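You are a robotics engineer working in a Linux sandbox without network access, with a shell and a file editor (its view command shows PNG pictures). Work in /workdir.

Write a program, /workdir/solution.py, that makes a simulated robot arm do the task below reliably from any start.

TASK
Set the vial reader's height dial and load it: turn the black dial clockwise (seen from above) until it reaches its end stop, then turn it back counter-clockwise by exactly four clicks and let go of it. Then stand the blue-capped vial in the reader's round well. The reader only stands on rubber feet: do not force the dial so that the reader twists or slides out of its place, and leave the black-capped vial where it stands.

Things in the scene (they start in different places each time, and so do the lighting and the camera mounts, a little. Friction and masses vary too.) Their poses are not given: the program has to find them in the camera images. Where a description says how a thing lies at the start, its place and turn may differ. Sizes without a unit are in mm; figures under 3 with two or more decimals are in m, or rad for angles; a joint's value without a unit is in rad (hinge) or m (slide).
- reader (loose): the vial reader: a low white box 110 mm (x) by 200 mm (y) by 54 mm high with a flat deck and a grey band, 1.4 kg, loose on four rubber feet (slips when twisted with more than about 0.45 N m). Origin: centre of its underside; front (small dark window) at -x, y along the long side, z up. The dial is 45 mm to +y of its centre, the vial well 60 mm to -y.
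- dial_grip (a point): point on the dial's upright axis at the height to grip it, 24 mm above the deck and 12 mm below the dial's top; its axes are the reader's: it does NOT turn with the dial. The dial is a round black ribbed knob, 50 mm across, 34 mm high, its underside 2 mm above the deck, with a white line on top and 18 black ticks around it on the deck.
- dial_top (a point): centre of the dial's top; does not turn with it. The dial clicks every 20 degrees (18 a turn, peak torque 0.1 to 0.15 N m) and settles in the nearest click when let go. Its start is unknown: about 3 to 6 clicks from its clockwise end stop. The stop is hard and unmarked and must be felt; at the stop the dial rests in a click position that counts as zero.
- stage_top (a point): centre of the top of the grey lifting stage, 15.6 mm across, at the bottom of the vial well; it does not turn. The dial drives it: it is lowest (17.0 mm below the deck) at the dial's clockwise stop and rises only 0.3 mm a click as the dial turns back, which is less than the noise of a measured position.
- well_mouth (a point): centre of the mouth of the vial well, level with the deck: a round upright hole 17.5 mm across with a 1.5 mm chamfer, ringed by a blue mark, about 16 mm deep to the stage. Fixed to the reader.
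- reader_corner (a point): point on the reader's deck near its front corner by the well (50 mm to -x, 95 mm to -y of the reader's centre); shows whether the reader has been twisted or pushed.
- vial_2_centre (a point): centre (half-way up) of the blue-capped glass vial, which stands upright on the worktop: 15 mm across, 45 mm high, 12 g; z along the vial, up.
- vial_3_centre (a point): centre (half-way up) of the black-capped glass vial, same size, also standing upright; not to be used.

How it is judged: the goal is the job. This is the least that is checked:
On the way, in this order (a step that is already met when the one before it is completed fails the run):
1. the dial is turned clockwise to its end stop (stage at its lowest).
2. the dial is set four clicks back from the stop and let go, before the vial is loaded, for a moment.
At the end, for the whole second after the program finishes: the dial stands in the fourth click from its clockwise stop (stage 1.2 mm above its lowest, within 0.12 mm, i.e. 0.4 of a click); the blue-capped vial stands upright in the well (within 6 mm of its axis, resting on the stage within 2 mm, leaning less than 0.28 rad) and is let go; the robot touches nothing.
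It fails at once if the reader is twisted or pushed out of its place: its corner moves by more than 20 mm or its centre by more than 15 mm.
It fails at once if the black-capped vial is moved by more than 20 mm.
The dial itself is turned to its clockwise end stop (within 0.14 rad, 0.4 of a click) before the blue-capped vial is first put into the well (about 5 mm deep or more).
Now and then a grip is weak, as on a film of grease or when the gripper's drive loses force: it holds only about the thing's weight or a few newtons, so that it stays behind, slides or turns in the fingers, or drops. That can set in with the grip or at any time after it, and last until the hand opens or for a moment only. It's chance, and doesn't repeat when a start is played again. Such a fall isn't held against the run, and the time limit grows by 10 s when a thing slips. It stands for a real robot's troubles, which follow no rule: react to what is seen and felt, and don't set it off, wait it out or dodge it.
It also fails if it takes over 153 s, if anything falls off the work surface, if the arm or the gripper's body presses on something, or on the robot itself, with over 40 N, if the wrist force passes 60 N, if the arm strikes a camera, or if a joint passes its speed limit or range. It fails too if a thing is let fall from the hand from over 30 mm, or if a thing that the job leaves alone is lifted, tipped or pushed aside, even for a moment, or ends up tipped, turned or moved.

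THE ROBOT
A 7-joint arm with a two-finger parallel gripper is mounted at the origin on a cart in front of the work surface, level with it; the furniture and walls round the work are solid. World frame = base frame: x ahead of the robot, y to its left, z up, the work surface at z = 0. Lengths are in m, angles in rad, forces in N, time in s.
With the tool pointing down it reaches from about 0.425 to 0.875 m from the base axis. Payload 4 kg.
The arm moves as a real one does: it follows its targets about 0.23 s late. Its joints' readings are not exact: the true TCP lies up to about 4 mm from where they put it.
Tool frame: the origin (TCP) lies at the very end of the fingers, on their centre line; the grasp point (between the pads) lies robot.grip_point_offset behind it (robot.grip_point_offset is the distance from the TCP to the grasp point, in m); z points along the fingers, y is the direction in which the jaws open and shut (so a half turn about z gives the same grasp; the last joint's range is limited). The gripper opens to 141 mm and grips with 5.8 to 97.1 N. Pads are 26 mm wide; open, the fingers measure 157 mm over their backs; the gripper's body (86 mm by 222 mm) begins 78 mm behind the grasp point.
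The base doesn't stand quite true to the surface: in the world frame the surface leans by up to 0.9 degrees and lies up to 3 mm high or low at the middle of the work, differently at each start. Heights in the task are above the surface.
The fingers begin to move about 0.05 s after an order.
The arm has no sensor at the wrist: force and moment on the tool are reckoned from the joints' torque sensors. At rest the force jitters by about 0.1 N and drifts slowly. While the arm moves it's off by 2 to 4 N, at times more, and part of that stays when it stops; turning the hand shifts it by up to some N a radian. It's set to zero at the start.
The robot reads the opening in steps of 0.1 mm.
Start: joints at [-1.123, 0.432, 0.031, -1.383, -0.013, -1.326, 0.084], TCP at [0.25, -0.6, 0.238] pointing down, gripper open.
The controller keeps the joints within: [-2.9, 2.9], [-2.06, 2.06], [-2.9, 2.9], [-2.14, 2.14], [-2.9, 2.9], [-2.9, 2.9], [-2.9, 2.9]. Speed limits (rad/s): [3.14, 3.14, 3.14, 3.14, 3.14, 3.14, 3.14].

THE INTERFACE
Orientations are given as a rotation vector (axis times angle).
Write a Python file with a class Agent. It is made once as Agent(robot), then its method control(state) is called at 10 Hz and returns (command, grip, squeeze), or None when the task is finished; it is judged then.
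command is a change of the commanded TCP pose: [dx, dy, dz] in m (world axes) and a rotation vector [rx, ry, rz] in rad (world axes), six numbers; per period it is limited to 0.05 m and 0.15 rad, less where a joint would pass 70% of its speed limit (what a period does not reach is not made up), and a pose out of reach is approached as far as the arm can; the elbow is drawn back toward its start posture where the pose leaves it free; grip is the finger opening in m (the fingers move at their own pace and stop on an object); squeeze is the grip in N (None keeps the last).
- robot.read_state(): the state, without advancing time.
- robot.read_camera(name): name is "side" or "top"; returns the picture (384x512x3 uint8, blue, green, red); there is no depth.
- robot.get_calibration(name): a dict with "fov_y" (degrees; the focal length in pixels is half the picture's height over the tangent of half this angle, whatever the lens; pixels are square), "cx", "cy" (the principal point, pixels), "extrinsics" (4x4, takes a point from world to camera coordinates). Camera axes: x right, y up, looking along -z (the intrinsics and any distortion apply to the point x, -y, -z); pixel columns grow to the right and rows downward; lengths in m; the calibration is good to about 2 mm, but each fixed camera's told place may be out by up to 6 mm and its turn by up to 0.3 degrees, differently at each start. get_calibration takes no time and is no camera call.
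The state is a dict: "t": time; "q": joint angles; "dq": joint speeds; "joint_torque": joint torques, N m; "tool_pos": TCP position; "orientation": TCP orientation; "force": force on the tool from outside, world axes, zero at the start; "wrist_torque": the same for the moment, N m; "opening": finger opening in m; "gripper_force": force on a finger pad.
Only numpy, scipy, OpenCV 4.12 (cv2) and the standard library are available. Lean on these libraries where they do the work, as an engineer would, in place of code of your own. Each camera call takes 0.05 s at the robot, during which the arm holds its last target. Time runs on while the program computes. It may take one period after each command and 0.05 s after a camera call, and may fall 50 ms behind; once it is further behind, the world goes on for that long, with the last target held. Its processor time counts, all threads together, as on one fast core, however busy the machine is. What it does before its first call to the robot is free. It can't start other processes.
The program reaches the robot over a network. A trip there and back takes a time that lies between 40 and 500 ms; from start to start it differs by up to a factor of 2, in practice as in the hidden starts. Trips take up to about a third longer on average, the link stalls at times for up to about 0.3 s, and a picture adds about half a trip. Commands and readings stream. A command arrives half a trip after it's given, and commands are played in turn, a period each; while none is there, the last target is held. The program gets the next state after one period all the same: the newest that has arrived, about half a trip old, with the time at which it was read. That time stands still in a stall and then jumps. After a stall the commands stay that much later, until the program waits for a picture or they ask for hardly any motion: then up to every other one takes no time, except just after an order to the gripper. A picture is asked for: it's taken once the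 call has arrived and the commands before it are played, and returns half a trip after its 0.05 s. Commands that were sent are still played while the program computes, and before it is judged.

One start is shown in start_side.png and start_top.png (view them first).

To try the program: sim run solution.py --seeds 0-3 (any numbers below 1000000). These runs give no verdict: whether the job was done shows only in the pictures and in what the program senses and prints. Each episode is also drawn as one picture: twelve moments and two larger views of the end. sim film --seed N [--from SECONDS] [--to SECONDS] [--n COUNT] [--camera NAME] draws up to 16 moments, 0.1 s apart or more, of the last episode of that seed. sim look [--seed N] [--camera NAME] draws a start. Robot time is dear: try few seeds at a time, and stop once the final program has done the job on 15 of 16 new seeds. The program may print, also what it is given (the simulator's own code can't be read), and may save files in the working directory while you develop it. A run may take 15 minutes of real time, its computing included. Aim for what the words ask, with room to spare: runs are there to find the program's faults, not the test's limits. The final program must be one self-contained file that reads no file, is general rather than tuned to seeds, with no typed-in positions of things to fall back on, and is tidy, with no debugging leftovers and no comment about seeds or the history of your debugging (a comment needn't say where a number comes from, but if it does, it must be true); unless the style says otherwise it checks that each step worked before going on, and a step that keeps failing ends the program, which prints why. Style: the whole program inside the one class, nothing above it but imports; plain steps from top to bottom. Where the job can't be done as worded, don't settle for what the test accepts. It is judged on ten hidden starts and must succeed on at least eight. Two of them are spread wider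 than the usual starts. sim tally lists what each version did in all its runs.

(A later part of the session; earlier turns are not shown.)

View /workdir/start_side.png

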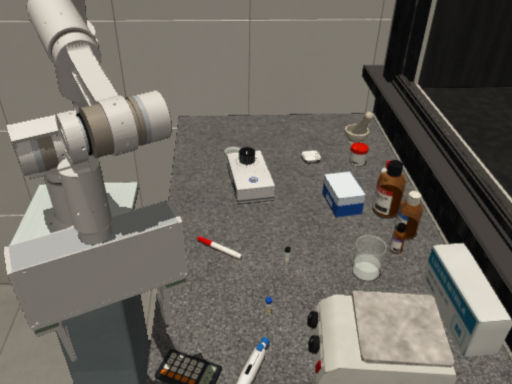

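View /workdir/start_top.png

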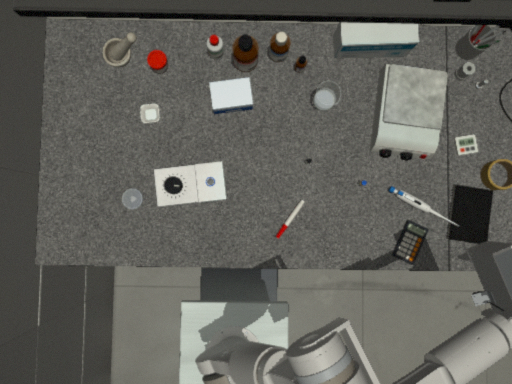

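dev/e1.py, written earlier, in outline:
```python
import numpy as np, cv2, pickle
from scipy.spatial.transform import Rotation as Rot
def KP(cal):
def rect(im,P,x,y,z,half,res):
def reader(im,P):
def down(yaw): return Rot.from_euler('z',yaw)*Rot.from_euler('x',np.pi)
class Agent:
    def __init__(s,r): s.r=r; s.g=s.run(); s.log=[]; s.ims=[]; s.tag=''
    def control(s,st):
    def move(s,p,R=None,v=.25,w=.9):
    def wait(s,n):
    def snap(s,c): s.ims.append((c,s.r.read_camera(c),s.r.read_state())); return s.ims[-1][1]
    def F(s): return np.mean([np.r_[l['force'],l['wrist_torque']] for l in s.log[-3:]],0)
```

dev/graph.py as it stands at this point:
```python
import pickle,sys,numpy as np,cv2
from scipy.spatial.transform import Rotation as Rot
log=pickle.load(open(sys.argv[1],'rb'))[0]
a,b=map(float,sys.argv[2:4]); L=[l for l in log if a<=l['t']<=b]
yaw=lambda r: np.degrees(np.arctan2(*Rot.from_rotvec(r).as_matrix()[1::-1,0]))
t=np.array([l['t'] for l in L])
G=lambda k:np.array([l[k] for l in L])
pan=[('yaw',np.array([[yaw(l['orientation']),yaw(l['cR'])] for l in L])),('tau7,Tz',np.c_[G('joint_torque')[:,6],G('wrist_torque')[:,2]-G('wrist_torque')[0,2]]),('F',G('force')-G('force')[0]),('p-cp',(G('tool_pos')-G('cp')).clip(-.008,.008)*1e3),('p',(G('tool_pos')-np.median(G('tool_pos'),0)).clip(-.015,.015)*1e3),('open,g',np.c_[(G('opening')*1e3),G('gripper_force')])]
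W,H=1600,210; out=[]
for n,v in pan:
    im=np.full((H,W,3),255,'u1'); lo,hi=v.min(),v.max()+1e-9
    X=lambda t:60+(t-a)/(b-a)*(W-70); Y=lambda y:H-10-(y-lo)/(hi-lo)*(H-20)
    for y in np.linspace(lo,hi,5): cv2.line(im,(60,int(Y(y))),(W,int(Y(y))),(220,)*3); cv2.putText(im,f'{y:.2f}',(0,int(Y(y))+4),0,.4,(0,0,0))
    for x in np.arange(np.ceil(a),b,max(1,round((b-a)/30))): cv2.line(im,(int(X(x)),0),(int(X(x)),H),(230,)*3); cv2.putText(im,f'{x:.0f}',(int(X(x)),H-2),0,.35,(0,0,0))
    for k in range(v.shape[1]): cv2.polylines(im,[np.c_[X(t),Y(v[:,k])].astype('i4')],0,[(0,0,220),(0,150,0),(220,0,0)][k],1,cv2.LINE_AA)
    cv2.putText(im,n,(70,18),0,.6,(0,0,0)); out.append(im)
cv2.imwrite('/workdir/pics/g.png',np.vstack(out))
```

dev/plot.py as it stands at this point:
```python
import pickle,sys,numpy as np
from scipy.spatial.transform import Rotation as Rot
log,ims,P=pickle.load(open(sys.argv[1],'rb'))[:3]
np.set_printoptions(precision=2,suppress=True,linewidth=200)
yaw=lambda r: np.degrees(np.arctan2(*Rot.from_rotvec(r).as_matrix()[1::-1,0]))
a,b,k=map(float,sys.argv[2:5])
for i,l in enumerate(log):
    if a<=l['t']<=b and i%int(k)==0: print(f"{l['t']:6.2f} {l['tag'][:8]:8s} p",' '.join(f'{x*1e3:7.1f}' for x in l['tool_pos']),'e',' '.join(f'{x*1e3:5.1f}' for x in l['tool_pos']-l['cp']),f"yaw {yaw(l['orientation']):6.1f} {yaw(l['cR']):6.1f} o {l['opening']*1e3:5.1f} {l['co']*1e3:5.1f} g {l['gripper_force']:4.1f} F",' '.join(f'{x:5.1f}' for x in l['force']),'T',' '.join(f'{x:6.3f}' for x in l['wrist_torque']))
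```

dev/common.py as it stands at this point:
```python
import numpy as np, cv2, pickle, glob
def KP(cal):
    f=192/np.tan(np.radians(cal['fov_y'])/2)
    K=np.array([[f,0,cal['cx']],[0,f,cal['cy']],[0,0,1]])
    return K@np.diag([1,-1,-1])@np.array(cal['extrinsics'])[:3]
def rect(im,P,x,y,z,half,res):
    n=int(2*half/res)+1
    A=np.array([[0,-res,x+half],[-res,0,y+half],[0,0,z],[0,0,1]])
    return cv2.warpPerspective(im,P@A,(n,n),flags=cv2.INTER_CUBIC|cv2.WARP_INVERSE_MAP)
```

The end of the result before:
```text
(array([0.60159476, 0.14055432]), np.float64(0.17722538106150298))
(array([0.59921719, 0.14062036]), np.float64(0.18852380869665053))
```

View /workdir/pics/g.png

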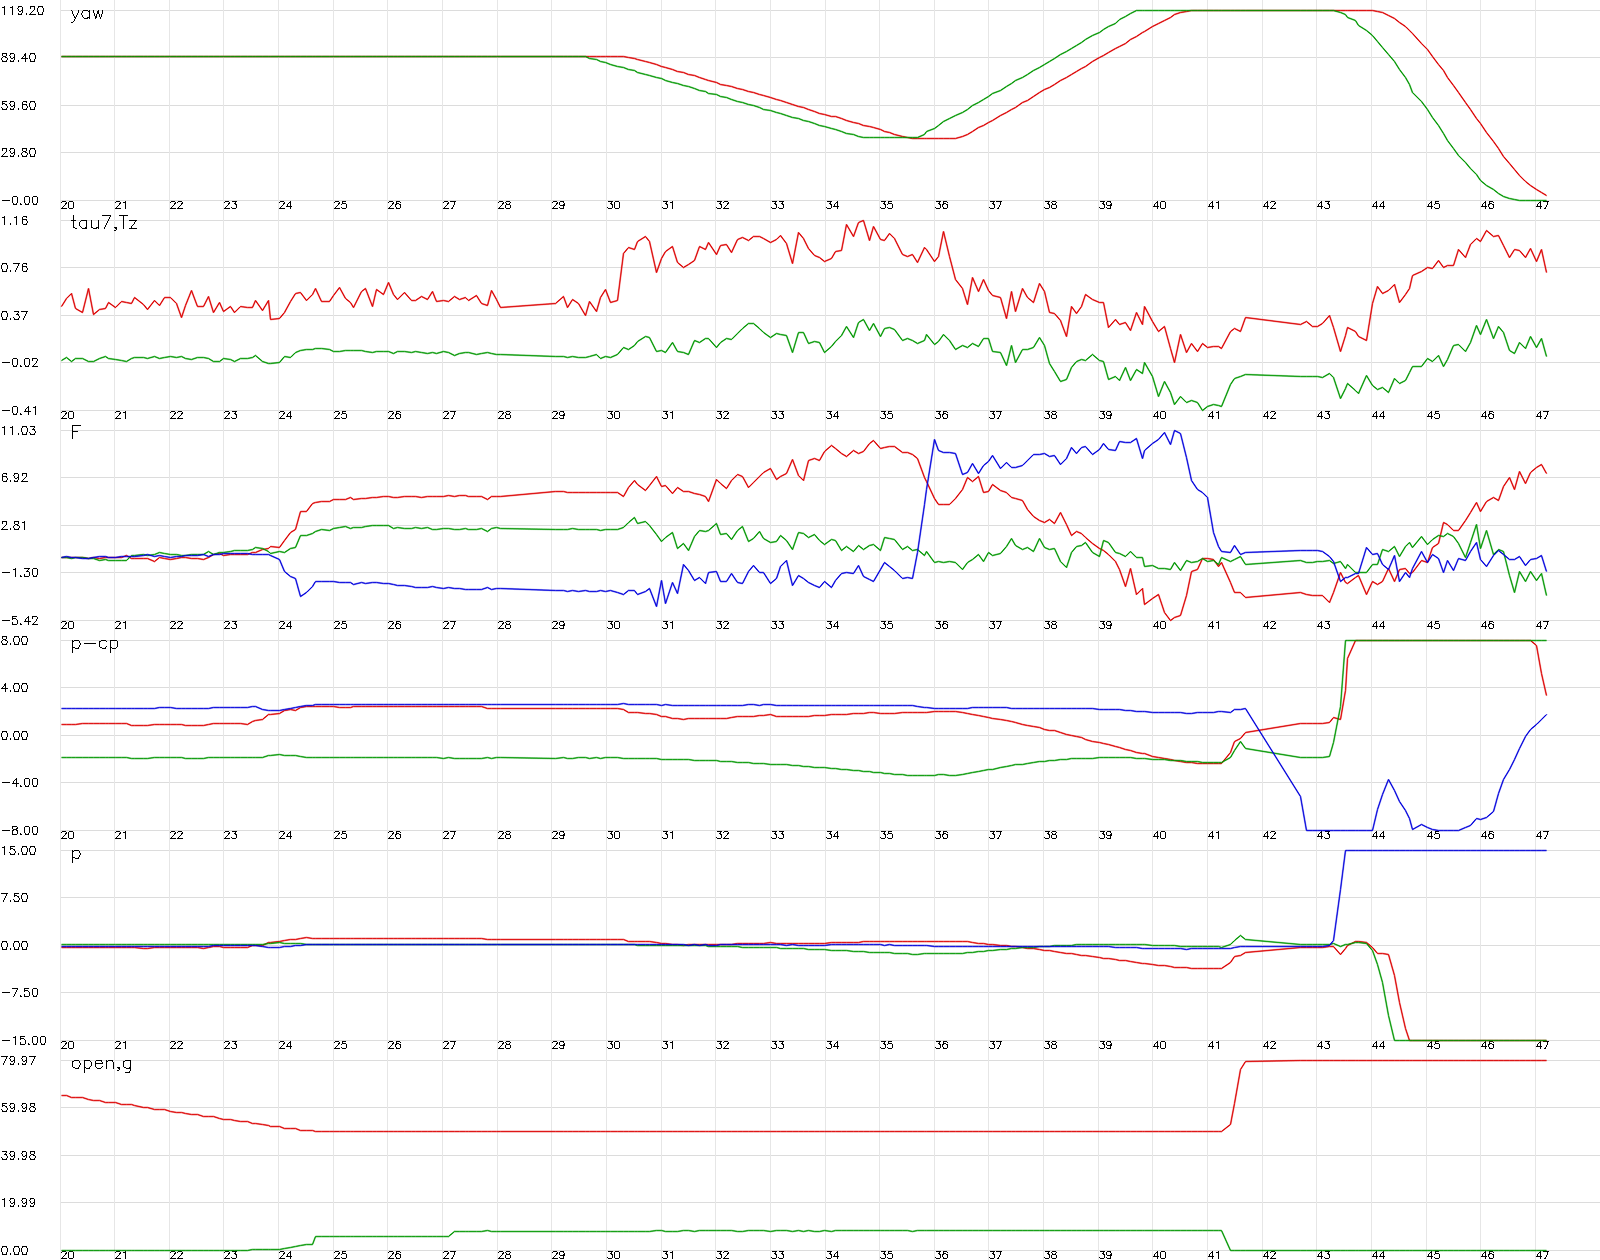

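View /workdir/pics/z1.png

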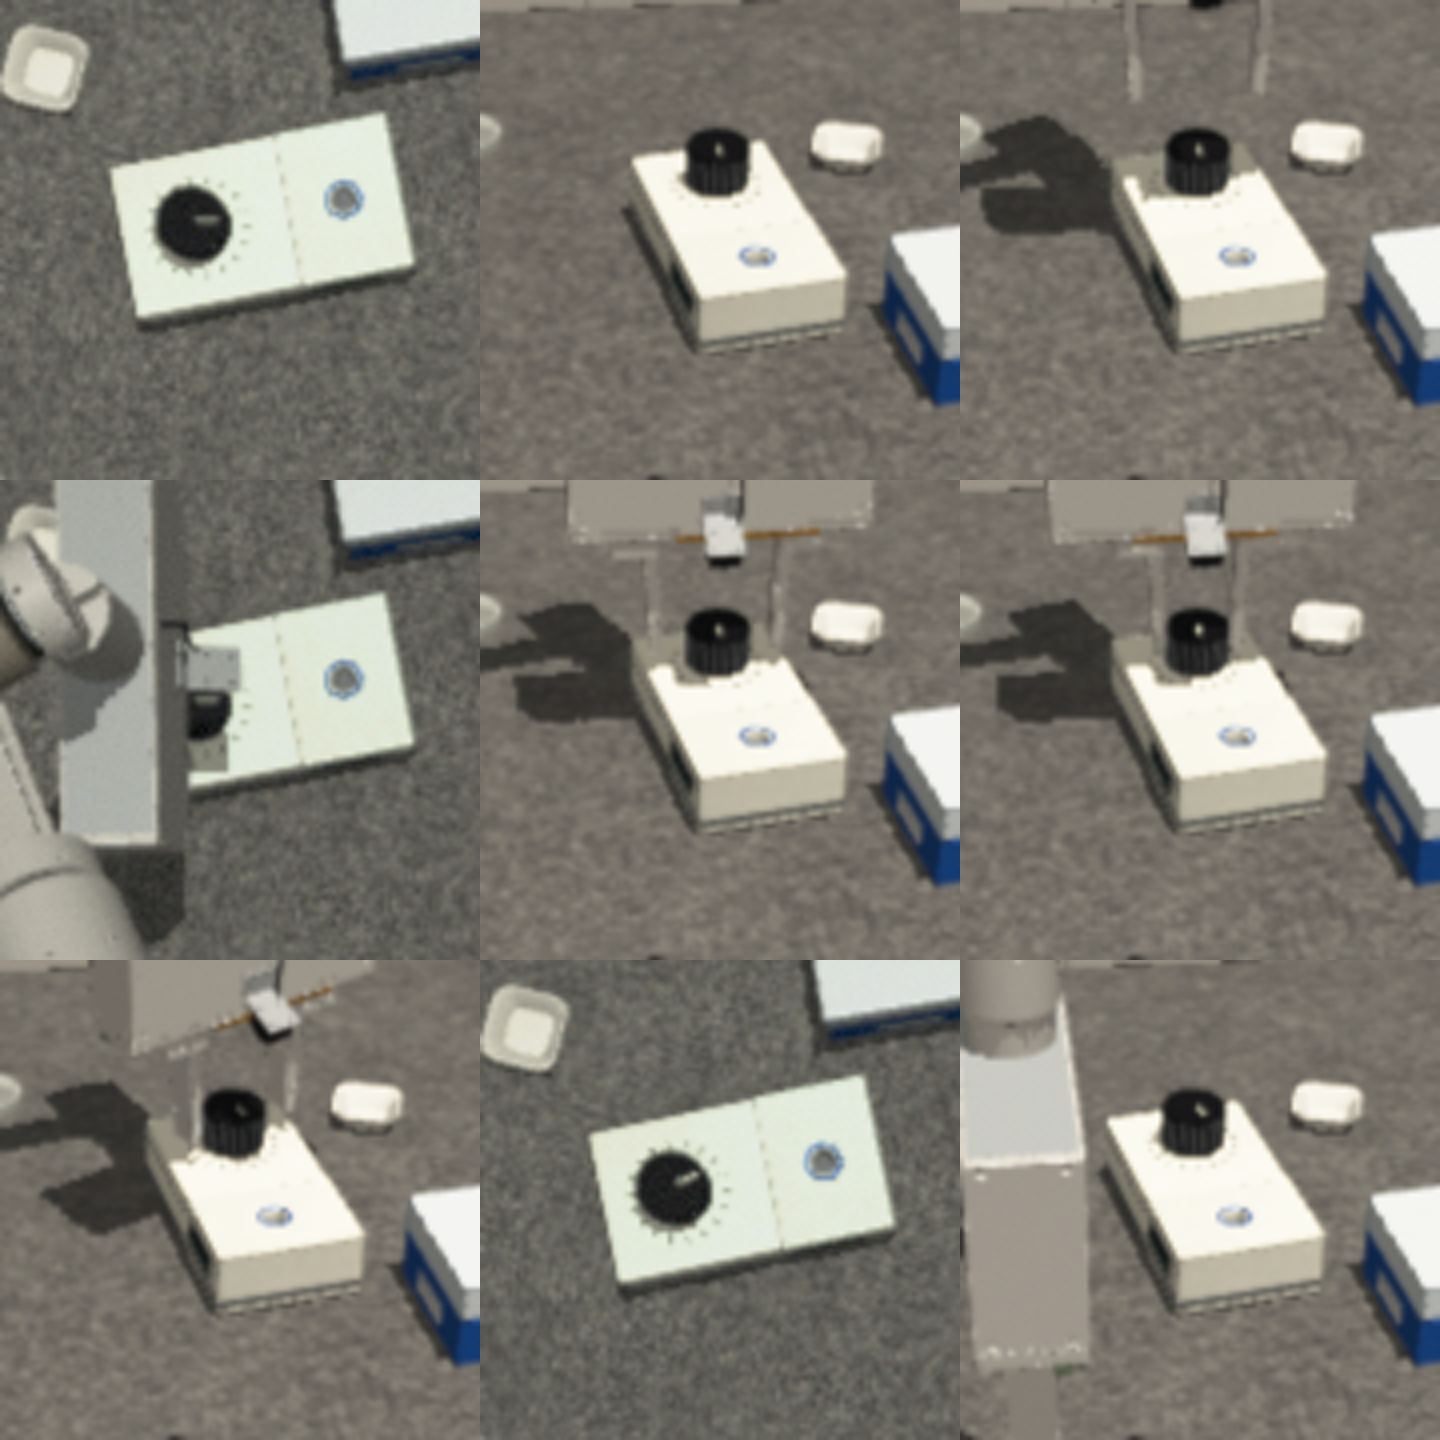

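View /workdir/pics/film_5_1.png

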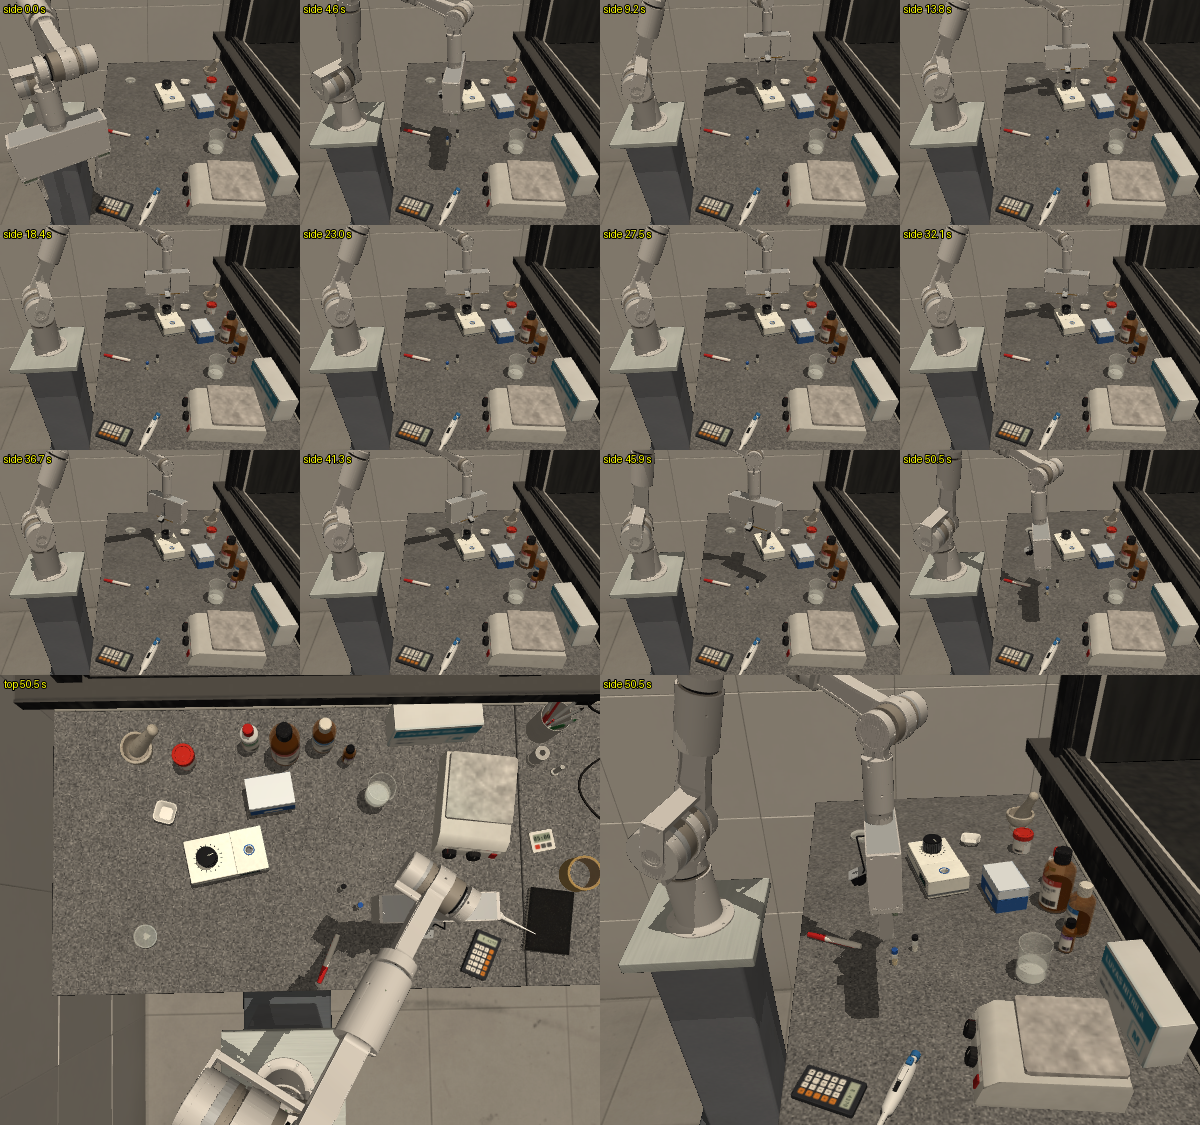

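```bash
cd /workdir; cat > dev/e2.py <<'E'
import sys; sys.path.insert(0,'/workdir/dev')
from e1 import *
import e1
class Agent(e1.Agent):
    def control(s,st):
        r=super().control(st)
        if r is None: pickle.dump((s.log,s.ims,s.P),open(f'/workdir/data/e2_{int(abs(s.P["top"].sum()))}.pkl','wb')); print(int(abs(s.P["top"].sum())))
        return r
    def M(s,k,n=3): return np.mean([l[k] for l in s.log[-n:]],0)
    def centre(s,yaw):
        u=down(yaw).apply([0,1,0]); yield from s.wait(12)
        p0=s.M('tool_pos'); F0=s.M('force'); off=p0-s.p
        while s.o>.045:
            s.o-=.0007; yield
            if s.st['gripper_force']>.3 or abs((s.st['tool_pos']-p0)@u)>.0006: break
        print('hit',s.st['t'],s.st['opening'],s.st['gripper_force'],(s.st['tool_pos']-p0)@u,(s.st['force']-F0)@u)
        s.o+=.002
        yield from s.wait(10)
        d=(s.M('tool_pos')-p0)@u; print('rest',s.st['opening'],s.st['gripper_force'],d,(s.M('force')-F0)@u)
        e=d+np.sign(d)*max(0,s.st['opening']-.05)/2
        yield from s.move(s.p+u*e); yield from s.wait(3); s.o=.04; yield from s.wait(12)
        d=(s.M('tool_pos')-off-s.p)@u; print('shut',e,s.st['opening'],s.st['gripper_force'],d,(s.M('force')-F0)@u)
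        s.p=s.p+u*d
    def run(s):
        s.P={c:KP(s.r.get_calibration(c)) for c in('top','side')}
        c,a=reader(s.snap('top'),s.P['top']); d=c+.045*np.array([-np.sin(a),np.cos(a)]); print(c,a,d)
        s.tag='go'; s.o=.085
        yield from s.move([.5,-.3,.22],down(-.2),v=.4,w=1.3)
        yield from s.move([*d,.13],down(0),v=.4)
        yield from s.move([*d,.0665],v=.1); s.o=.078; s.tag='c1'
        yield from s.centre(0); s.o=.08; yield from s.wait(3)
        yield from s.move(s.p,down(np.pi/2),w=1.3); s.o=.074; s.tag='c2'
        yield from s.centre(np.pi/2); s.o=.06; yield from s.wait(12); s.o=.04; yield from s.wait(12)
        for k in range(8):
            s.tag=f'cw{k}'
            yield from s.move(s.p,down(np.pi/2-np.radians(20*(k+1))),w=.6); yield from s.wait(12)
            print(k,s.M('wrist_torque')[2].round(3),s.M('joint_torque')[6].round(3),s.M('force').round(1),(s.M('tool_pos')*1e3).round(1))
        s.o=.06; s.tag='open'; yield from s.wait(12); print('open',s.M('wrist_torque')[2].round(3),s.M('force').round(1))
        s.tag='free'
        for k in range(7,-2,-1):
            yield from s.move(s.p,down(np.pi/2-np.radians(20*(k))),w=1.2)
        for k in range(8):
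            yield from s.move(s.p,down(np.pi/2-np.radians(20*(k+1))),w=.8); yield from s.wait(10)
            print(k,s.M('wrist_torque')[2].round(3),s.M('joint_torque')[6].round(3),s.M('force').round(1),(s.M('tool_pos')*1e3).round(1))
        yield from s.move(s.p+[0,0,.06]); yield from s.move(s.p+[0,.15,0],down(np.pi/2),w=1.4); yield from s.wait(3); print(reader(s.snap('top'),s.P['top'])); s.snap('side')
E
sim run dev/e2.py --seeds 2
```

```text
seed 2: ran (64.65 s)
  peaks (forces smoothed over 0.04 s; joint_speed as a share of its limit): {'wrist_N': 14.38, 'joint_speed': 0.38}
  printed:
    [0.629 0.097] 0.0 [0.629 0.142]
    hit 9.7667 0.053788 0.37092058919370174 -0.0008656058174089097 -0.5459042949537877
    rest 0.052717 2.4427729099988937 -0.0011996336934260166 -3.8538358577935914
    shut -0.002558133693426015 0.049861 5.7960145175457 -8.131149055090593e-05 -1.2069584662785213
    hit 16.0667 0.074018 0.0 0.0008639928115727892 -0.5685739893507645
    rest 0.075327 0.0 0.0012479187953007287 0.5788598091365256
    shut 0.01391141879530073 0.073899 5.800048112869263 -0.004410044293945425 -11.437760215336292
    0 -0.01 0.134 [-8.8  1.5  4. ] [630.9 140.1  71. ]
    1 0.021 0.169 [-9.6  2.3  5. ] [631.7 141.8  70.7]
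    2 -0.101 0.053 [-3.9  3.4 -7.6] [634.5 141.8  70.4]
    3 -0.086 0.083 [-5.   0.5  7.3] [635.  140.7  74. ]
    4 -0.007 0.114 [0.5 1.4 7.3] [636.1 140.3  72.1]
    5 0.038 0.228 [-4.3 -1.3  6.5] [632.9 141.6  71.6]
    6 0.211 0.377 [-0.7 -1.5  3.7] [634.8 140.3  71.2]
    7 0.205 0.408 [-3.4 -3.2  5.9] [634.4 141.2  72.5]
    open 0.028 [-0.3 -0.4 -1.1]
    0 0.068 0.237 [-2.   1.9 -0.6] [634.4 142.2  72.6]
    1 0.039 0.165 [-1.9  2.8 -0.5] [635.1 141.7  72. ]
    2 0.004 0.123 [-0.9  2.1 -1.6] [634.2 141.3  72.1]
    3 -0.037 0.147 [-0.7  3.4 -0.8] [634.  141.2  73. ]
    4 -0.066 0.08 [-0.7  0.6 -0.9] [634.  141.3  73. ]
    5 0.03 0.22 [ 0.7  0.1 -0.9] [634.  141.2  73.1]
    6 -0.003 0.129 [ 0.5  0.4 -1.1] [634.2 141.2  73.2]
    7 0.014 0.141 [-0.9 -0.3 -0.2] [634.1 141.2  73.2]
    (array([0.33682147, 0.29173639]), np.float64(-1.0397662332013269))
    553
seed 2 drawn, picture: /workdir/pics/film_6_2.png
1 run
```

```bash
cd /workdir; python3 dev/graph.py data/e2_553.pkl 6 62; python3 dev/plot.py data/e2_553.pkl 9.2 21 2
```

View /workdir/pics/g.png

View /workdir/pics/film_6_2.png

```text
  9.39 c1       p   625.2   138.8    72.0 e  -3.8  -3.2   5.5 yaw   -0.2    0.0 o  56.5  53.5 g  0.0 F  -0.7   1.6   0.3 T -0.092 -0.018 -0.094
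  9.58 c1       p   625.2   138.8    72.0 e  -3.8  -3.2   5.5 yaw   -0.2    0.0 o  55.1  52.1 g  0.0 F  -0.8   1.6   0.3 T -0.088 -0.040 -0.102
  9.77 c1       p   625.2   139.3    72.0 e  -3.8  -2.7   5.5 yaw   -0.2    0.0 o  53.8  50.7 g  0.4 F  -0.6   2.4   0.1 T  0.086 -0.057 -0.093
  9.97 c1       p   625.2   139.8    72.0 e  -3.8  -2.2   5.5 yaw   -0.1    0.0 o  52.7  52.7 g  1.1 F  -0.6   2.9  -0.6 T  0.455 -0.086 -0.079
 10.15 c1       p   625.2   140.3    72.0 e  -3.8  -1.7   5.5 yaw   -0.1    0.0 o  51.5  52.7 g  1.6 F  -0.0   4.1  -1.4 T  0.760 -0.125 -0.058
 10.38 c1       p   625.2   139.8    72.0 e  -3.8  -2.2   5.5 yaw   -0.1    0.0 o  52.6  52.7 g  1.9 F   0.0   4.8  -0.9 T  0.898  0.003 -0.008
 10.56 c1       p   625.2   139.7    72.0 e  -3.8  -2.3   5.5 yaw   -0.1    0.0 o  52.7  52.7 g  2.1 F  -0.3   5.3  -0.8 T  1.008  0.045 -0.021
 10.77 c1       p   625.2   139.6    72.0 e  -3.8  -2.4   5.5 yaw   -0.1    0.0 o  52.7  52.7 g  2.4 F   0.0   5.9  -1.0 T  1.175  0.016 -0.033
 10.97 c1       p   625.2   139.6    72.0 e  -3.8  -4.3   5.5 yaw   -0.1    0.0 o  52.7  52.7 g  2.5 F  -0.0   6.2  -1.1 T  1.238  0.027 -0.021
 11.17 c1       p   625.2   139.6    72.0 e  -3.8  -4.9   5.5 yaw   -0.1    0.0 o  52.7  52.7 g  2.5 F  -0.0   6.1  -1.0 T  1.230  0.015 -0.008
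 11.39 c1       p   625.2   139.6    72.0 e  -3.8  -4.9   5.5 yaw   -0.1    0.0 o  52.7  52.7 g  2.4 F  -0.1   5.6  -0.9 T  1.140  0.007 -0.027
 11.59 c1       p   625.2   139.7    72.0 e  -3.8  -4.9   5.5 yaw   -0.1    0.0 o  52.7  40.0 g  1.7 F  -0.1   4.3  -1.1 T  0.852 -0.011 -0.029
 11.78 c1       p   625.2   139.8    72.0 e  -3.8  -4.8   5.5 yaw   -0.2    0.0 o  52.7  40.0 g  1.1 F   0.3   2.9  -0.7 T  0.553  0.038  0.013
 11.99 c1       p   625.2   141.1    72.0 e  -3.8  -3.4   5.5 yaw    0.2    0.0 o  49.9  40.0 g  5.8 F   0.7   3.2   0.2 T  0.414 -0.060  0.130
 12.18 c1       p   625.2   141.1    72.0 e  -3.8  -3.5   5.5 yaw    0.0    0.0 o  49.9  40.0 g  5.8 F   0.6   3.7  -0.4 T  0.632  0.009  0.103
 12.38 c1       p   625.2   141.1    72.0 e  -3.8  -3.5   5.5 yaw   -0.1    0.0 o  49.9  40.0 g  5.8 F   0.8   3.1  -0.4 T  0.538 -0.032  0.108
 12.57 c1       p   625.2   141.1    72.0 e  -3.8  -3.5   5.5 yaw   -0.1    0.0 o  49.9  40.0 g  5.8 F   0.9   2.9  -0.4 T  0.508 -0.026  0.139
 12.77 c1       p   625.2   141.1    72.0 e  -3.8  -3.5   5.5 yaw   -0.2    0.0 o  49.9  80.0 g  5.8 F   0.8   2.6  -0.3 T  0.453 -0.031  0.130
 12.99 c1       p   625.2   141.1    72.0 e  -3.8  -3.5   5.5 yaw   -0.2    0.7 o  49.9  80.0 g  5.8 F   0.7   2.3  -0.2 T  0.404 -0.022  0.108
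 13.16 c1       p   625.2   140.0    72.0 e  -3.8  -4.6   5.5 yaw   -0.3    6.0 o  58.7  80.0 g  0.0 F  -0.3   0.5   0.1 T -0.035 -0.004 -0.032
 13.38 c1       p   625.0   140.6    71.9 e  -4.0  -4.1   5.4 yaw   -0.2   15.4 o  79.4  80.0 g  0.0 F  -0.5   0.6   0.2 T  0.002  0.006 -0.049
 13.56 c1       p   625.0   140.7    71.9 e  -4.0  -3.9   5.4 yaw    0.6   27.6 o  80.0  80.0 g  0.0 F  -0.8   1.0  -0.0 T -0.043 -0.019 -0.093
 13.78 c1       p   626.3   142.1    71.1 e  -2.7  -2.5   4.6 yaw    5.3   41.5 o  80.0  80.0 g  0.0 F   0.6   1.6  -0.9 T  0.036  0.014  0.029
 13.97 c1       p   626.4   142.2    69.9 e  -2.6  -2.5   3.4 yaw   12.7   55.6 o  80.0  80.0 g  0.0 F  -0.9   2.8  -1.1 T -0.019 -0.042 -0.044
 14.17 c1       p   626.4   142.1    69.8 e  -2.6  -2.5   3.3 yaw   23.8   68.7 o  80.0  80.0 g  0.0 F   1.0   1.7   0.1 T -0.059  0.020  0.118
 14.38 c1       p   626.4   142.1    69.7 e  -2.6  -2.6   3.2 yaw   38.1   79.7 o  80.0  80.0 g  0.0 F  -1.6   2.6   0.7 T -0.133 -0.122 -0.000
 14.59 c1       p   626.5   142.1    69.7 e  -2.5  -2.6   3.2 yaw   52.6   87.2 o  80.0  80.0 g  0.0 F  -1.7   3.7   0.6 T -0.161 -0.126  0.114
 14.78 c1       p   626.9   142.2    69.8 e  -2.1  -2.4   3.3 yaw   64.8   90.0 o  80.0  80.0 g  0.0 F  -3.2   3.6  -0.6 T -0.075 -0.100  0.110
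 14.99 c2       p   627.5   142.4    69.8 e  -1.5  -2.2   3.3 yaw   76.9   90.0 o  80.0  74.0 g  0.0 F  -3.6   2.9   0.0 T -0.072 -0.163  0.121
 15.19 c2       p   627.4   142.4    69.9 e  -1.6  -2.2   3.4 yaw   84.7   90.0 o  80.0  74.0 g  0.0 F  -4.4   1.8   0.1 T -0.046 -0.225  0.064
 15.36 c2       p   627.2   142.4    69.9 e  -1.8  -2.3   3.4 yaw   88.1   90.0 o  75.1  74.0 g  0.0 F  -2.8   2.8  -0.4 T -0.061 -0.121  0.172
 15.59 c2       p   625.4   141.4    70.7 e  -3.6  -3.2   4.2 yaw   89.6   90.0 o  74.0  74.0 g  0.0 F  -3.3   3.0   0.6 T -0.093 -0.198  0.187
 15.79 c2       p   623.5   140.9    70.7 e  -5.5  -3.7   4.2 yaw   89.8   90.0 o  74.0  74.0 g  0.0 F  -3.5   2.7  -0.4 T -0.068 -0.137  0.196
 15.98 c2       p   624.4   141.2    72.3 e  -4.6  -3.4   5.8 yaw   89.8   90.0 o  74.0  74.0 g  0.0 F  -3.4   3.1   0.3 T -0.071 -0.186  0.197
 16.18 c2       p   625.1   141.4    73.6 e  -3.9  -3.2   7.1 yaw   89.8   90.0 o  74.0  75.3 g  0.0 F  -3.2   2.7   0.2 T -0.082 -0.168  0.176
 16.38 c2       p   625.3   141.4    73.9 e  -3.7  -3.2   7.4 yaw   89.8   90.0 o  74.0  75.3 g  0.0 F  -2.8   2.1  -0.6 T -0.045 -0.093  0.144
 16.59 c2       p   624.9   141.4    72.6 e  -4.1  -3.3   6.1 yaw   89.8   90.0 o  74.3  75.3 g  0.0 F  -2.7   2.5  -0.1 T -0.086 -0.105  0.162
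 16.77 c2       p   625.1   141.4    72.1 e  -3.9  -3.2   5.6 yaw   89.8   90.0 o  75.3  75.3 g  0.0 F  -2.8   2.0  -0.4 T -0.044 -0.110  0.131
 16.98 c2       p   625.2   141.5    72.0 e  -3.8  -3.2   5.5 yaw   89.8   90.0 o  75.3  75.3 g  0.0 F  -2.8   1.8  -0.3 T -0.042 -0.124  0.110
 17.18 c2       p   625.2   141.5    72.0 e  -7.4  -3.2   5.5 yaw   89.8   90.0 o  75.3  75.3 g  0.0 F  -2.9   1.7  -0.4 T -0.029 -0.115  0.110
 17.38 c2       p   625.2   141.5    72.0 e -17.7  -3.2   5.5 yaw   89.8   90.0 o  75.3  75.3 g  0.0 F  -3.0   1.8  -0.5 T -0.041 -0.103  0.108
 17.57 c2       p   625.3   141.5    72.0 e -17.7  -3.1   5.5 yaw   89.8   90.0 o  75.3  75.3 g  0.0 F  -3.0   1.7  -0.6 T -0.039 -0.082  0.103
 17.79 c2       p   629.4   141.5    72.0 e -13.5  -3.1   5.5 yaw   89.8   90.0 o  75.3  40.0 g  0.0 F  -4.7   2.0  -0.2 T -0.050 -0.200  0.111
 17.98 c2       p   634.0   141.4    71.6 e  -8.9  -3.2   5.1 yaw   89.8   90.0 o  75.3  40.0 g  2.6 F  -9.2   2.3   3.7 T -0.027  1.197  0.130
 18.18 c2       p   633.9   141.4    71.4 e  -9.0  -3.2   4.9 yaw   89.8   90.0 o  75.0  40.0 g  5.7 F -13.9   2.4   8.3 T -0.059  2.554  0.162
 18.34 c2       p   633.3   141.4    71.3 e  -9.7  -3.2   4.8 yaw   89.8   90.0 o  73.5  40.0 g  5.8 F -14.5   2.4   9.5 T -0.126  2.719  0.176
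 18.57 c2       p   633.4   141.4    71.3 e  -9.5  -3.2   4.8 yaw   89.8   90.0 o  73.8  40.0 g  5.8 F -14.8   2.5   9.5 T -0.147  2.710  0.206
 18.79 c2       p   633.4   141.4    71.3 e  -9.5  -3.2   4.8 yaw   89.8   90.0 o  73.9  40.0 g  5.8 F -14.8   2.5   9.6 T -0.142  2.716  0.170
 18.97 c2       p   633.4   141.4    71.3 e  -5.1  -3.3   4.8 yaw   89.8   90.0 o  73.9  60.0 g  5.8 F -14.8   2.6   9.5 T -0.140  2.712  0.191
 19.18 c2       p   633.4   141.4    71.3 e  -5.1  -3.3   4.8 yaw   89.8   90.0 o  73.9  60.0 g  5.8 F -14.9   2.6   9.4 T -0.159  2.698  0.192
 19.38 c2       p   633.4   141.4    71.3 e  -5.1  -3.3   4.8 yaw   89.8   90.0 o  73.8  60.0 g  5.8 F -14.5   2.7   9.3 T -0.137  2.699  0.199
 19.58 c2       p   632.5   141.4    71.3 e  -6.0  -3.2   4.8 yaw   89.8   90.0 o  72.1  60.0 g  5.8 F -15.3   2.1   9.4 T -0.237  2.741  0.220
 19.77 c2       p   630.9   141.5    70.6 e  -7.6  -3.2   4.1 yaw   89.8   90.0 o  68.8  60.0 g  5.8 F -14.0   1.7   8.8 T -0.186  2.799  0.177
 19.98 c2       p   630.4   141.4    70.6 e  -8.1  -3.2   4.1 yaw   89.8   90.0 o  67.8  60.0 g  5.8 F -13.9   2.0   7.7 T -0.175  2.789  0.188
 20.18 c2       p   630.0   141.4    70.6 e  -8.5  -3.2   4.1 yaw   89.8   90.0 o  67.1  40.0 g  5.8 F -14.3   1.7   6.5 T -0.184  2.792  0.173
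 20.38 c2       p   629.7   141.4    70.7 e  -8.8  -3.2   4.2 yaw   89.9   90.0 o  66.4  40.0 g  5.8 F -14.3   1.7   5.4 T -0.171  2.771  0.151
 20.57 c2       p   630.1   141.7    70.7 e  -8.4  -2.9   4.2 yaw   89.8   90.0 o  60.5  40.0 g  4.9 F -12.7   2.0   4.3 T -0.041  2.315  0.114
 20.79 c2       p   630.9   142.0    70.8 e  -7.6  -2.7   4.3 yaw   89.6   90.0 o  49.9  40.0 g  5.8 F -10.6   2.1   3.0 T -0.004  1.623  0.101
 20.99 c2       p   630.9   142.0    70.9 e  -7.6  -2.7   4.4 yaw   89.9   90.0 o  49.9  40.0 g  5.8 F  -9.9   2.2   1.2 T  0.073  1.410  0.117
```

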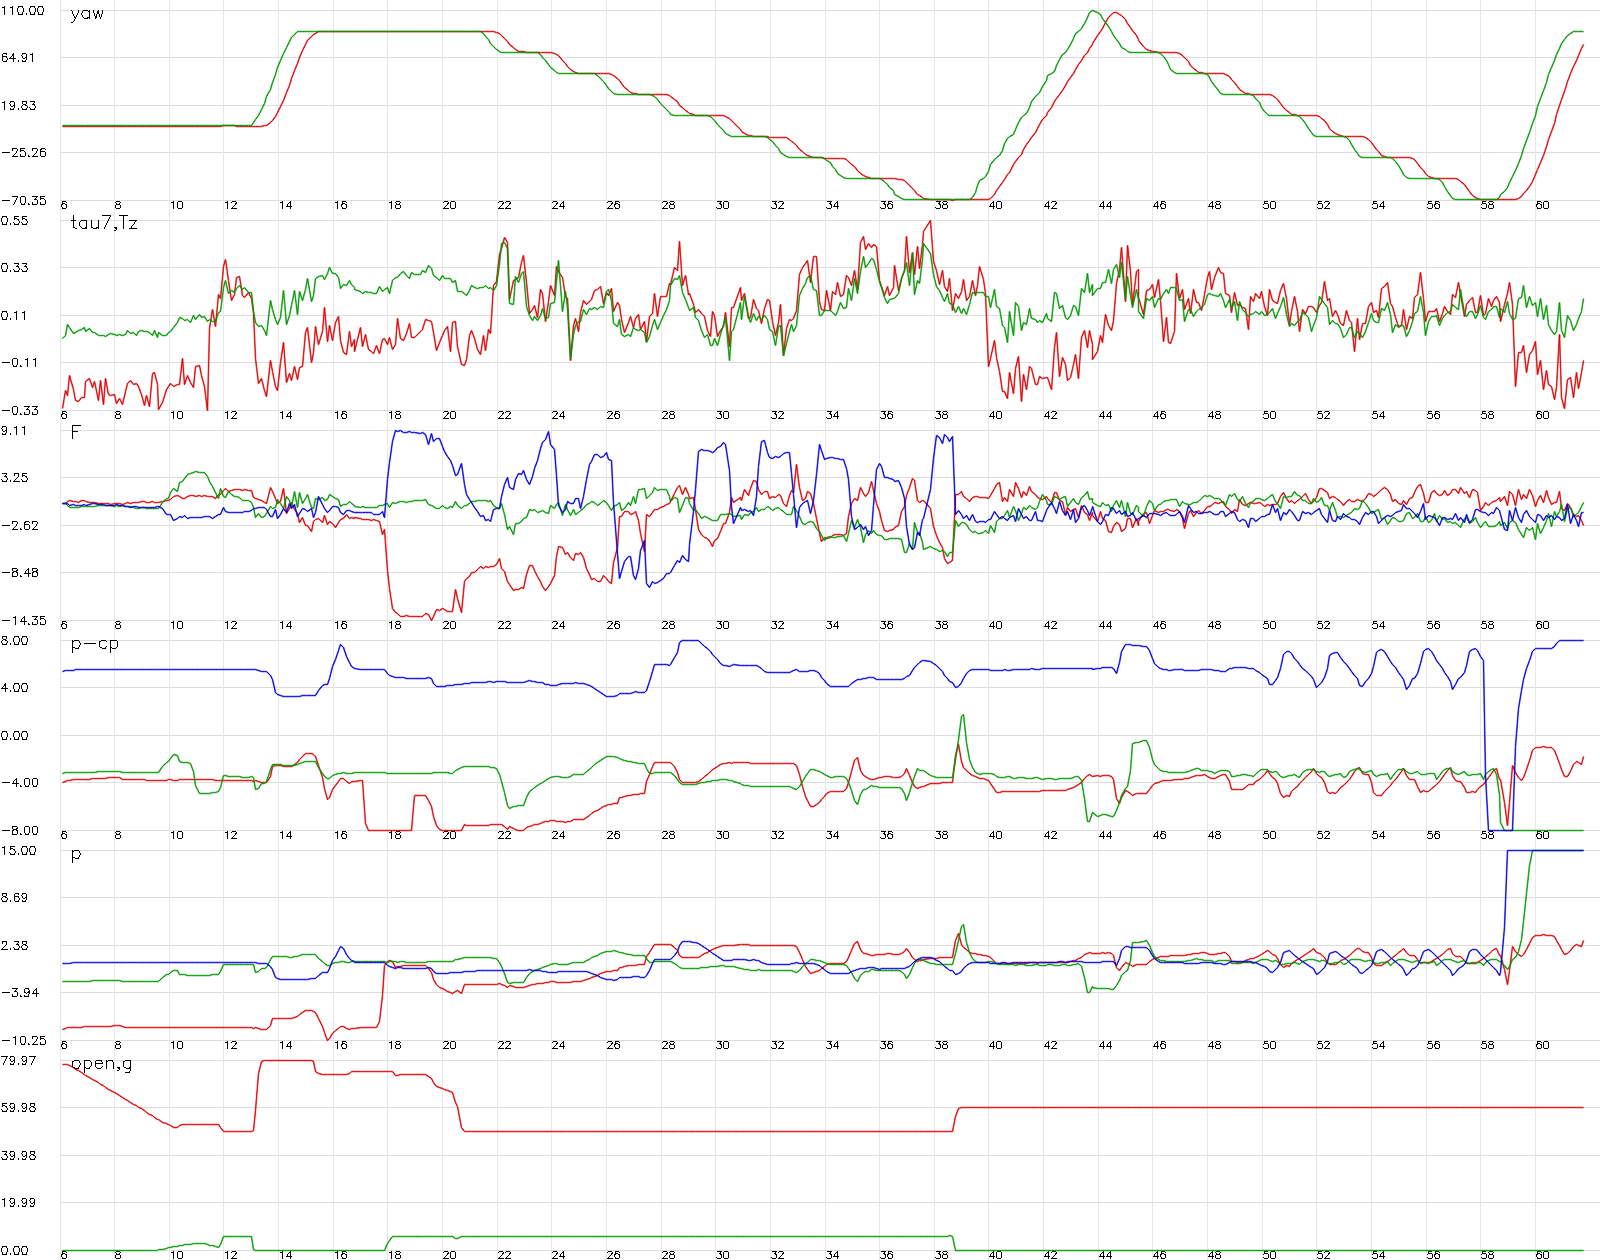

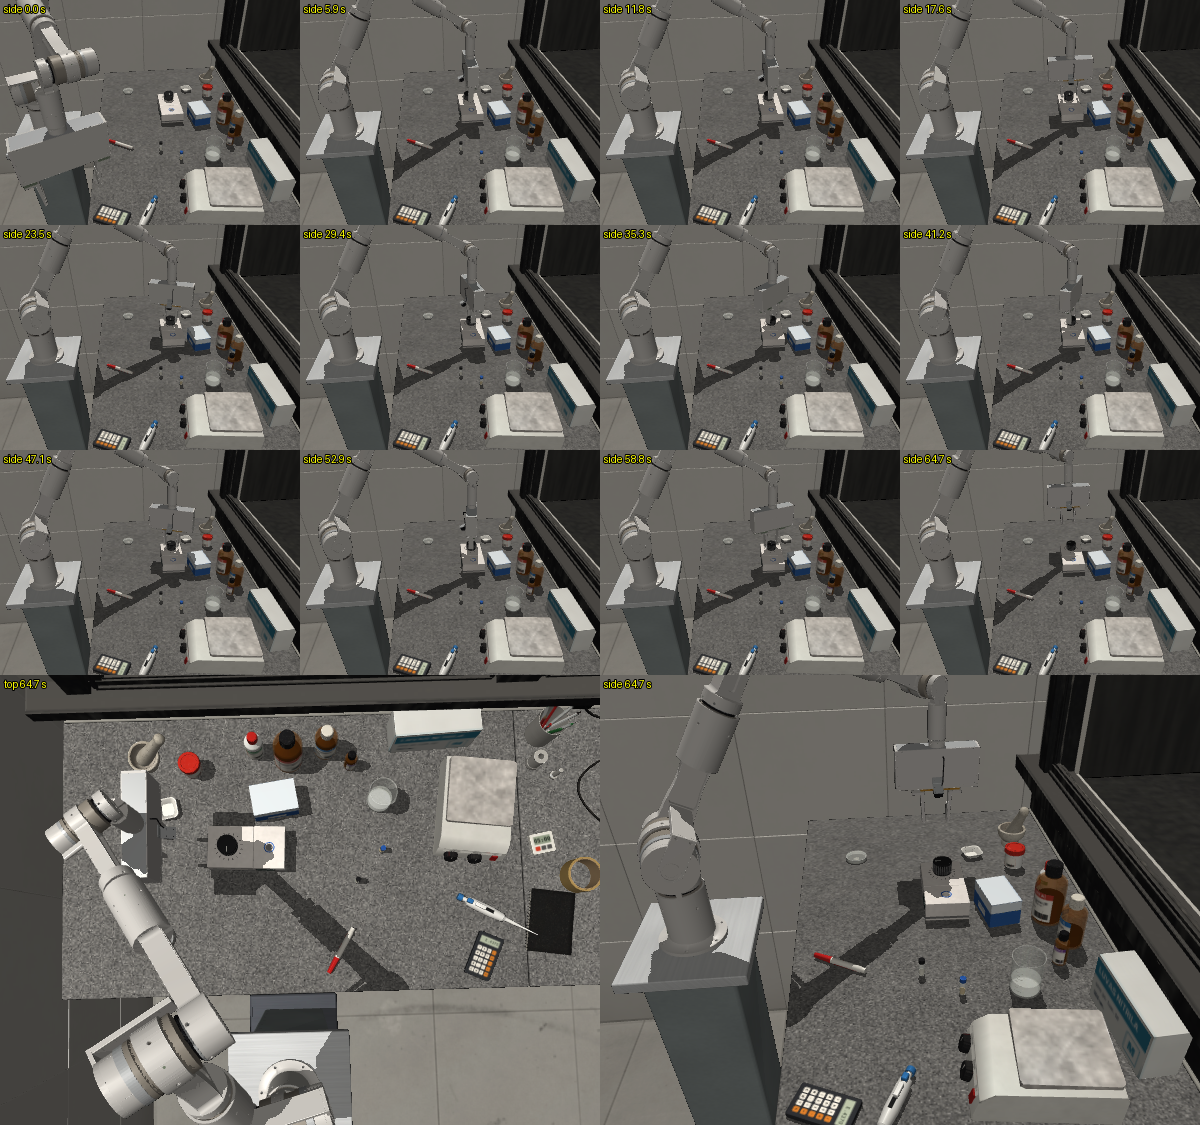

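```bash
cd /workdir/dev; cat > v3.py <<'E'
from common import *
from scipy.spatial.transform import Rotation as Rot
np.set_printoptions(precision=3,suppress=True,linewidth=200)
yaw=lambda r: np.degrees(np.arctan2(*Rot.from_rotvec(r).as_matrix()[1::-1,0]))
log,ims,P=pickle.load(open('../data/e2_553.pkl','rb'))
for l in log[::9]: print(round(l['t'],1),round(yaw(l['orientation'])),l['q'])
o=[rect(im,P[c],.63,.1,.09,.13,.0005) for c,im,s in ims]
cv2.imwrite('../pics/z1.png',np.hstack(o))
E
python3 v3.py
```

View /workdir/pics/z1.png

```text
0.0 -67 [-1.121  0.437  0.034 -1.388 -0.01  -1.324  0.086]
1.3 -60 [-1.069  0.387  0.06  -1.454 -0.022 -1.3    0.039]
2.2 -18 [-0.717  0.271  0.233 -1.638 -0.065 -1.232 -0.163]
3.1 -9 [-0.448  0.265  0.24  -1.716 -0.072 -1.168 -0.024]
4.0 -1 [ 0.016  0.408  0.307 -1.657 -0.142 -1.096  0.385]
4.9 0 [ 0.134  0.492  0.227 -1.639 -0.133 -1.019  0.408]
5.8 0 [ 0.186  0.524  0.156 -1.65  -0.102 -0.972  0.382]
6.7 0 [ 0.219  0.53   0.111 -1.638 -0.076 -0.971  0.36 ]
7.6 0 [ 0.242  0.535  0.078 -1.631 -0.056 -0.971  0.343]
8.5 0 [ 0.258  0.539  0.055 -1.626 -0.042 -0.972  0.332]
9.4 0 [ 0.27   0.541  0.038 -1.622 -0.031 -0.972  0.323]
10.3 0 [ 0.279  0.543  0.028 -1.619 -0.023 -0.972  0.318]
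11.2 0 [ 0.285  0.545  0.019 -1.618 -0.018 -0.973  0.313]
12.1 0 [ 0.292  0.547  0.012 -1.615 -0.015 -0.974  0.309]
13.0 0 [ 0.295  0.548  0.007 -1.614 -0.013 -0.974  0.312]
13.9 9 [ 0.272  0.547  0.041 -1.617 -0.031 -0.973  0.163]
14.8 65 [ 0.137  0.523  0.223 -1.655 -0.129 -0.97  -0.729]
15.7 90 [ 0.122  0.518  0.241 -1.662 -0.136 -0.974 -1.158]
16.6 90 [ 0.172  0.523  0.172 -1.647 -0.096 -0.974 -1.193]
17.5 90 [ 0.206  0.53   0.124 -1.636 -0.068 -0.973 -1.216]
18.3 90 [ 0.222  0.555  0.096 -1.596 -0.05  -1.    -1.236]
19.3 90 [ 0.24   0.559  0.071 -1.59  -0.035 -1.    -1.248]
20.2 90 [ 0.255  0.559  0.052 -1.592 -0.023 -1.    -1.257]
21.1 90 [ 0.263  0.559  0.04  -1.592 -0.016 -0.995 -1.263]
22.0 89 [ 0.272  0.56   0.027 -1.591 -0.008 -0.993 -1.255]
22.9 70 [ 0.319  0.571 -0.044 -1.58   0.032 -0.994 -0.965]
23.8 69 [ 0.315  0.571 -0.035 -1.579  0.029 -0.993 -0.942]
24.7 54 [ 0.347  0.579 -0.079 -1.572  0.055 -0.992 -0.686]
25.6 50 [ 0.343  0.58  -0.073 -1.571  0.051 -0.993 -0.616]
26.5 43 [ 0.346  0.581 -0.076 -1.571  0.051 -0.988 -0.492]
27.4 30 [ 0.361  0.586 -0.097 -1.566  0.063 -0.989 -0.277]
28.3 29 [ 0.343  0.577 -0.072 -1.571  0.044 -0.983 -0.249]
29.2 10 [ 0.373  0.582 -0.115 -1.562  0.069 -0.992  0.056]
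30.1 10 [ 0.355  0.583 -0.089 -1.562  0.051 -0.993  0.083]
31.0 -5 [ 0.373  0.588 -0.116 -1.56   0.067 -0.989  0.332]
31.9 -10 [ 0.366  0.589 -0.105 -1.557  0.06  -0.995  0.43 ]
32.8 -14 [ 0.354  0.585 -0.087 -1.561  0.047 -0.994  0.508]
33.7 -30 [ 0.379  0.591 -0.119 -1.557  0.069 -1.001  0.767]
34.6 -31 [ 0.357  0.588 -0.087 -1.56   0.046 -1.001  0.796]
35.5 -48 [ 0.378  0.594 -0.122 -1.554  0.071 -0.999  1.083]
36.4 -50 [ 0.361  0.591 -0.096 -1.555  0.052 -1.004  1.132]
37.3 -61 [ 0.369  0.588 -0.106 -1.558  0.06  -1.     1.318]
38.2 -70 [ 0.368  0.592 -0.106 -1.551  0.06  -1.008  1.475]
39.1 -70 [ 0.353  0.586 -0.073 -1.558  0.04  -0.999  1.49 ]
40.0 -70 [ 0.332  0.58  -0.05  -1.565  0.023 -1.001  1.497]
40.9 -37 [ 0.243  0.554  0.08  -1.599 -0.06  -0.993  0.991]
41.8 -2 [ 0.171  0.538  0.179 -1.625 -0.118 -0.986  0.426]
42.7 33 [ 0.116  0.529  0.251 -1.642 -0.154 -0.984 -0.163]
43.6 70 [ 0.074  0.525  0.3   -1.651 -0.179 -0.985 -0.78 ]
44.5 106 [ 0.043  0.525  0.342 -1.656 -0.197 -0.991 -1.395]
45.4 86 [ 0.169  0.534  0.178 -1.623 -0.1   -0.985 -1.116]
46.3 70 [ 0.239  0.551  0.075 -1.602 -0.043 -0.982 -0.893]
47.2 65 [ 0.267  0.557  0.035 -1.594 -0.018 -0.982 -0.824]
48.1 50 [ 0.308  0.567 -0.023 -1.582  0.016 -0.983 -0.59 ]
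49.0 41 [ 0.325  0.571 -0.046 -1.579  0.029 -0.985 -0.45 ]
49.9 30 [ 0.343  0.578 -0.071 -1.571  0.044 -0.987 -0.261]
50.8 17 [ 0.36   0.578 -0.095 -1.57   0.057 -0.987 -0.053]
51.7 10 [ 0.36   0.584 -0.094 -1.565  0.056 -0.989  0.079]
52.6 -5 [ 0.379  0.585 -0.121 -1.563  0.072 -0.99   0.332]
53.5 -10 [ 0.367  0.589 -0.104 -1.56   0.06  -0.992  0.426]
54.4 -28 [ 0.389  0.589 -0.135 -1.558  0.08  -0.996  0.716]
55.3 -30 [ 0.37   0.592 -0.107 -1.557  0.06  -0.996  0.775]
56.2 -49 [ 0.392  0.593 -0.14  -1.552  0.083 -1.     1.085]
57.1 -50 [ 0.37   0.592 -0.106 -1.555  0.06  -1.001  1.127]
58.0 -70 [ 0.392  0.596 -0.141 -1.548  0.085 -1.005  1.445]
58.9 -70 [ 0.367  0.585 -0.103 -1.551  0.057 -1.017  1.475]
59.8 -57 [ 0.331  0.521 -0.023 -1.504  0.003 -1.116  1.307]
60.7 3 [ 0.26   0.51   0.197 -1.511 -0.113 -1.121  0.436]
61.6 67 [ 0.222  0.526  0.365 -1.491 -0.202 -1.149 -0.541]
```

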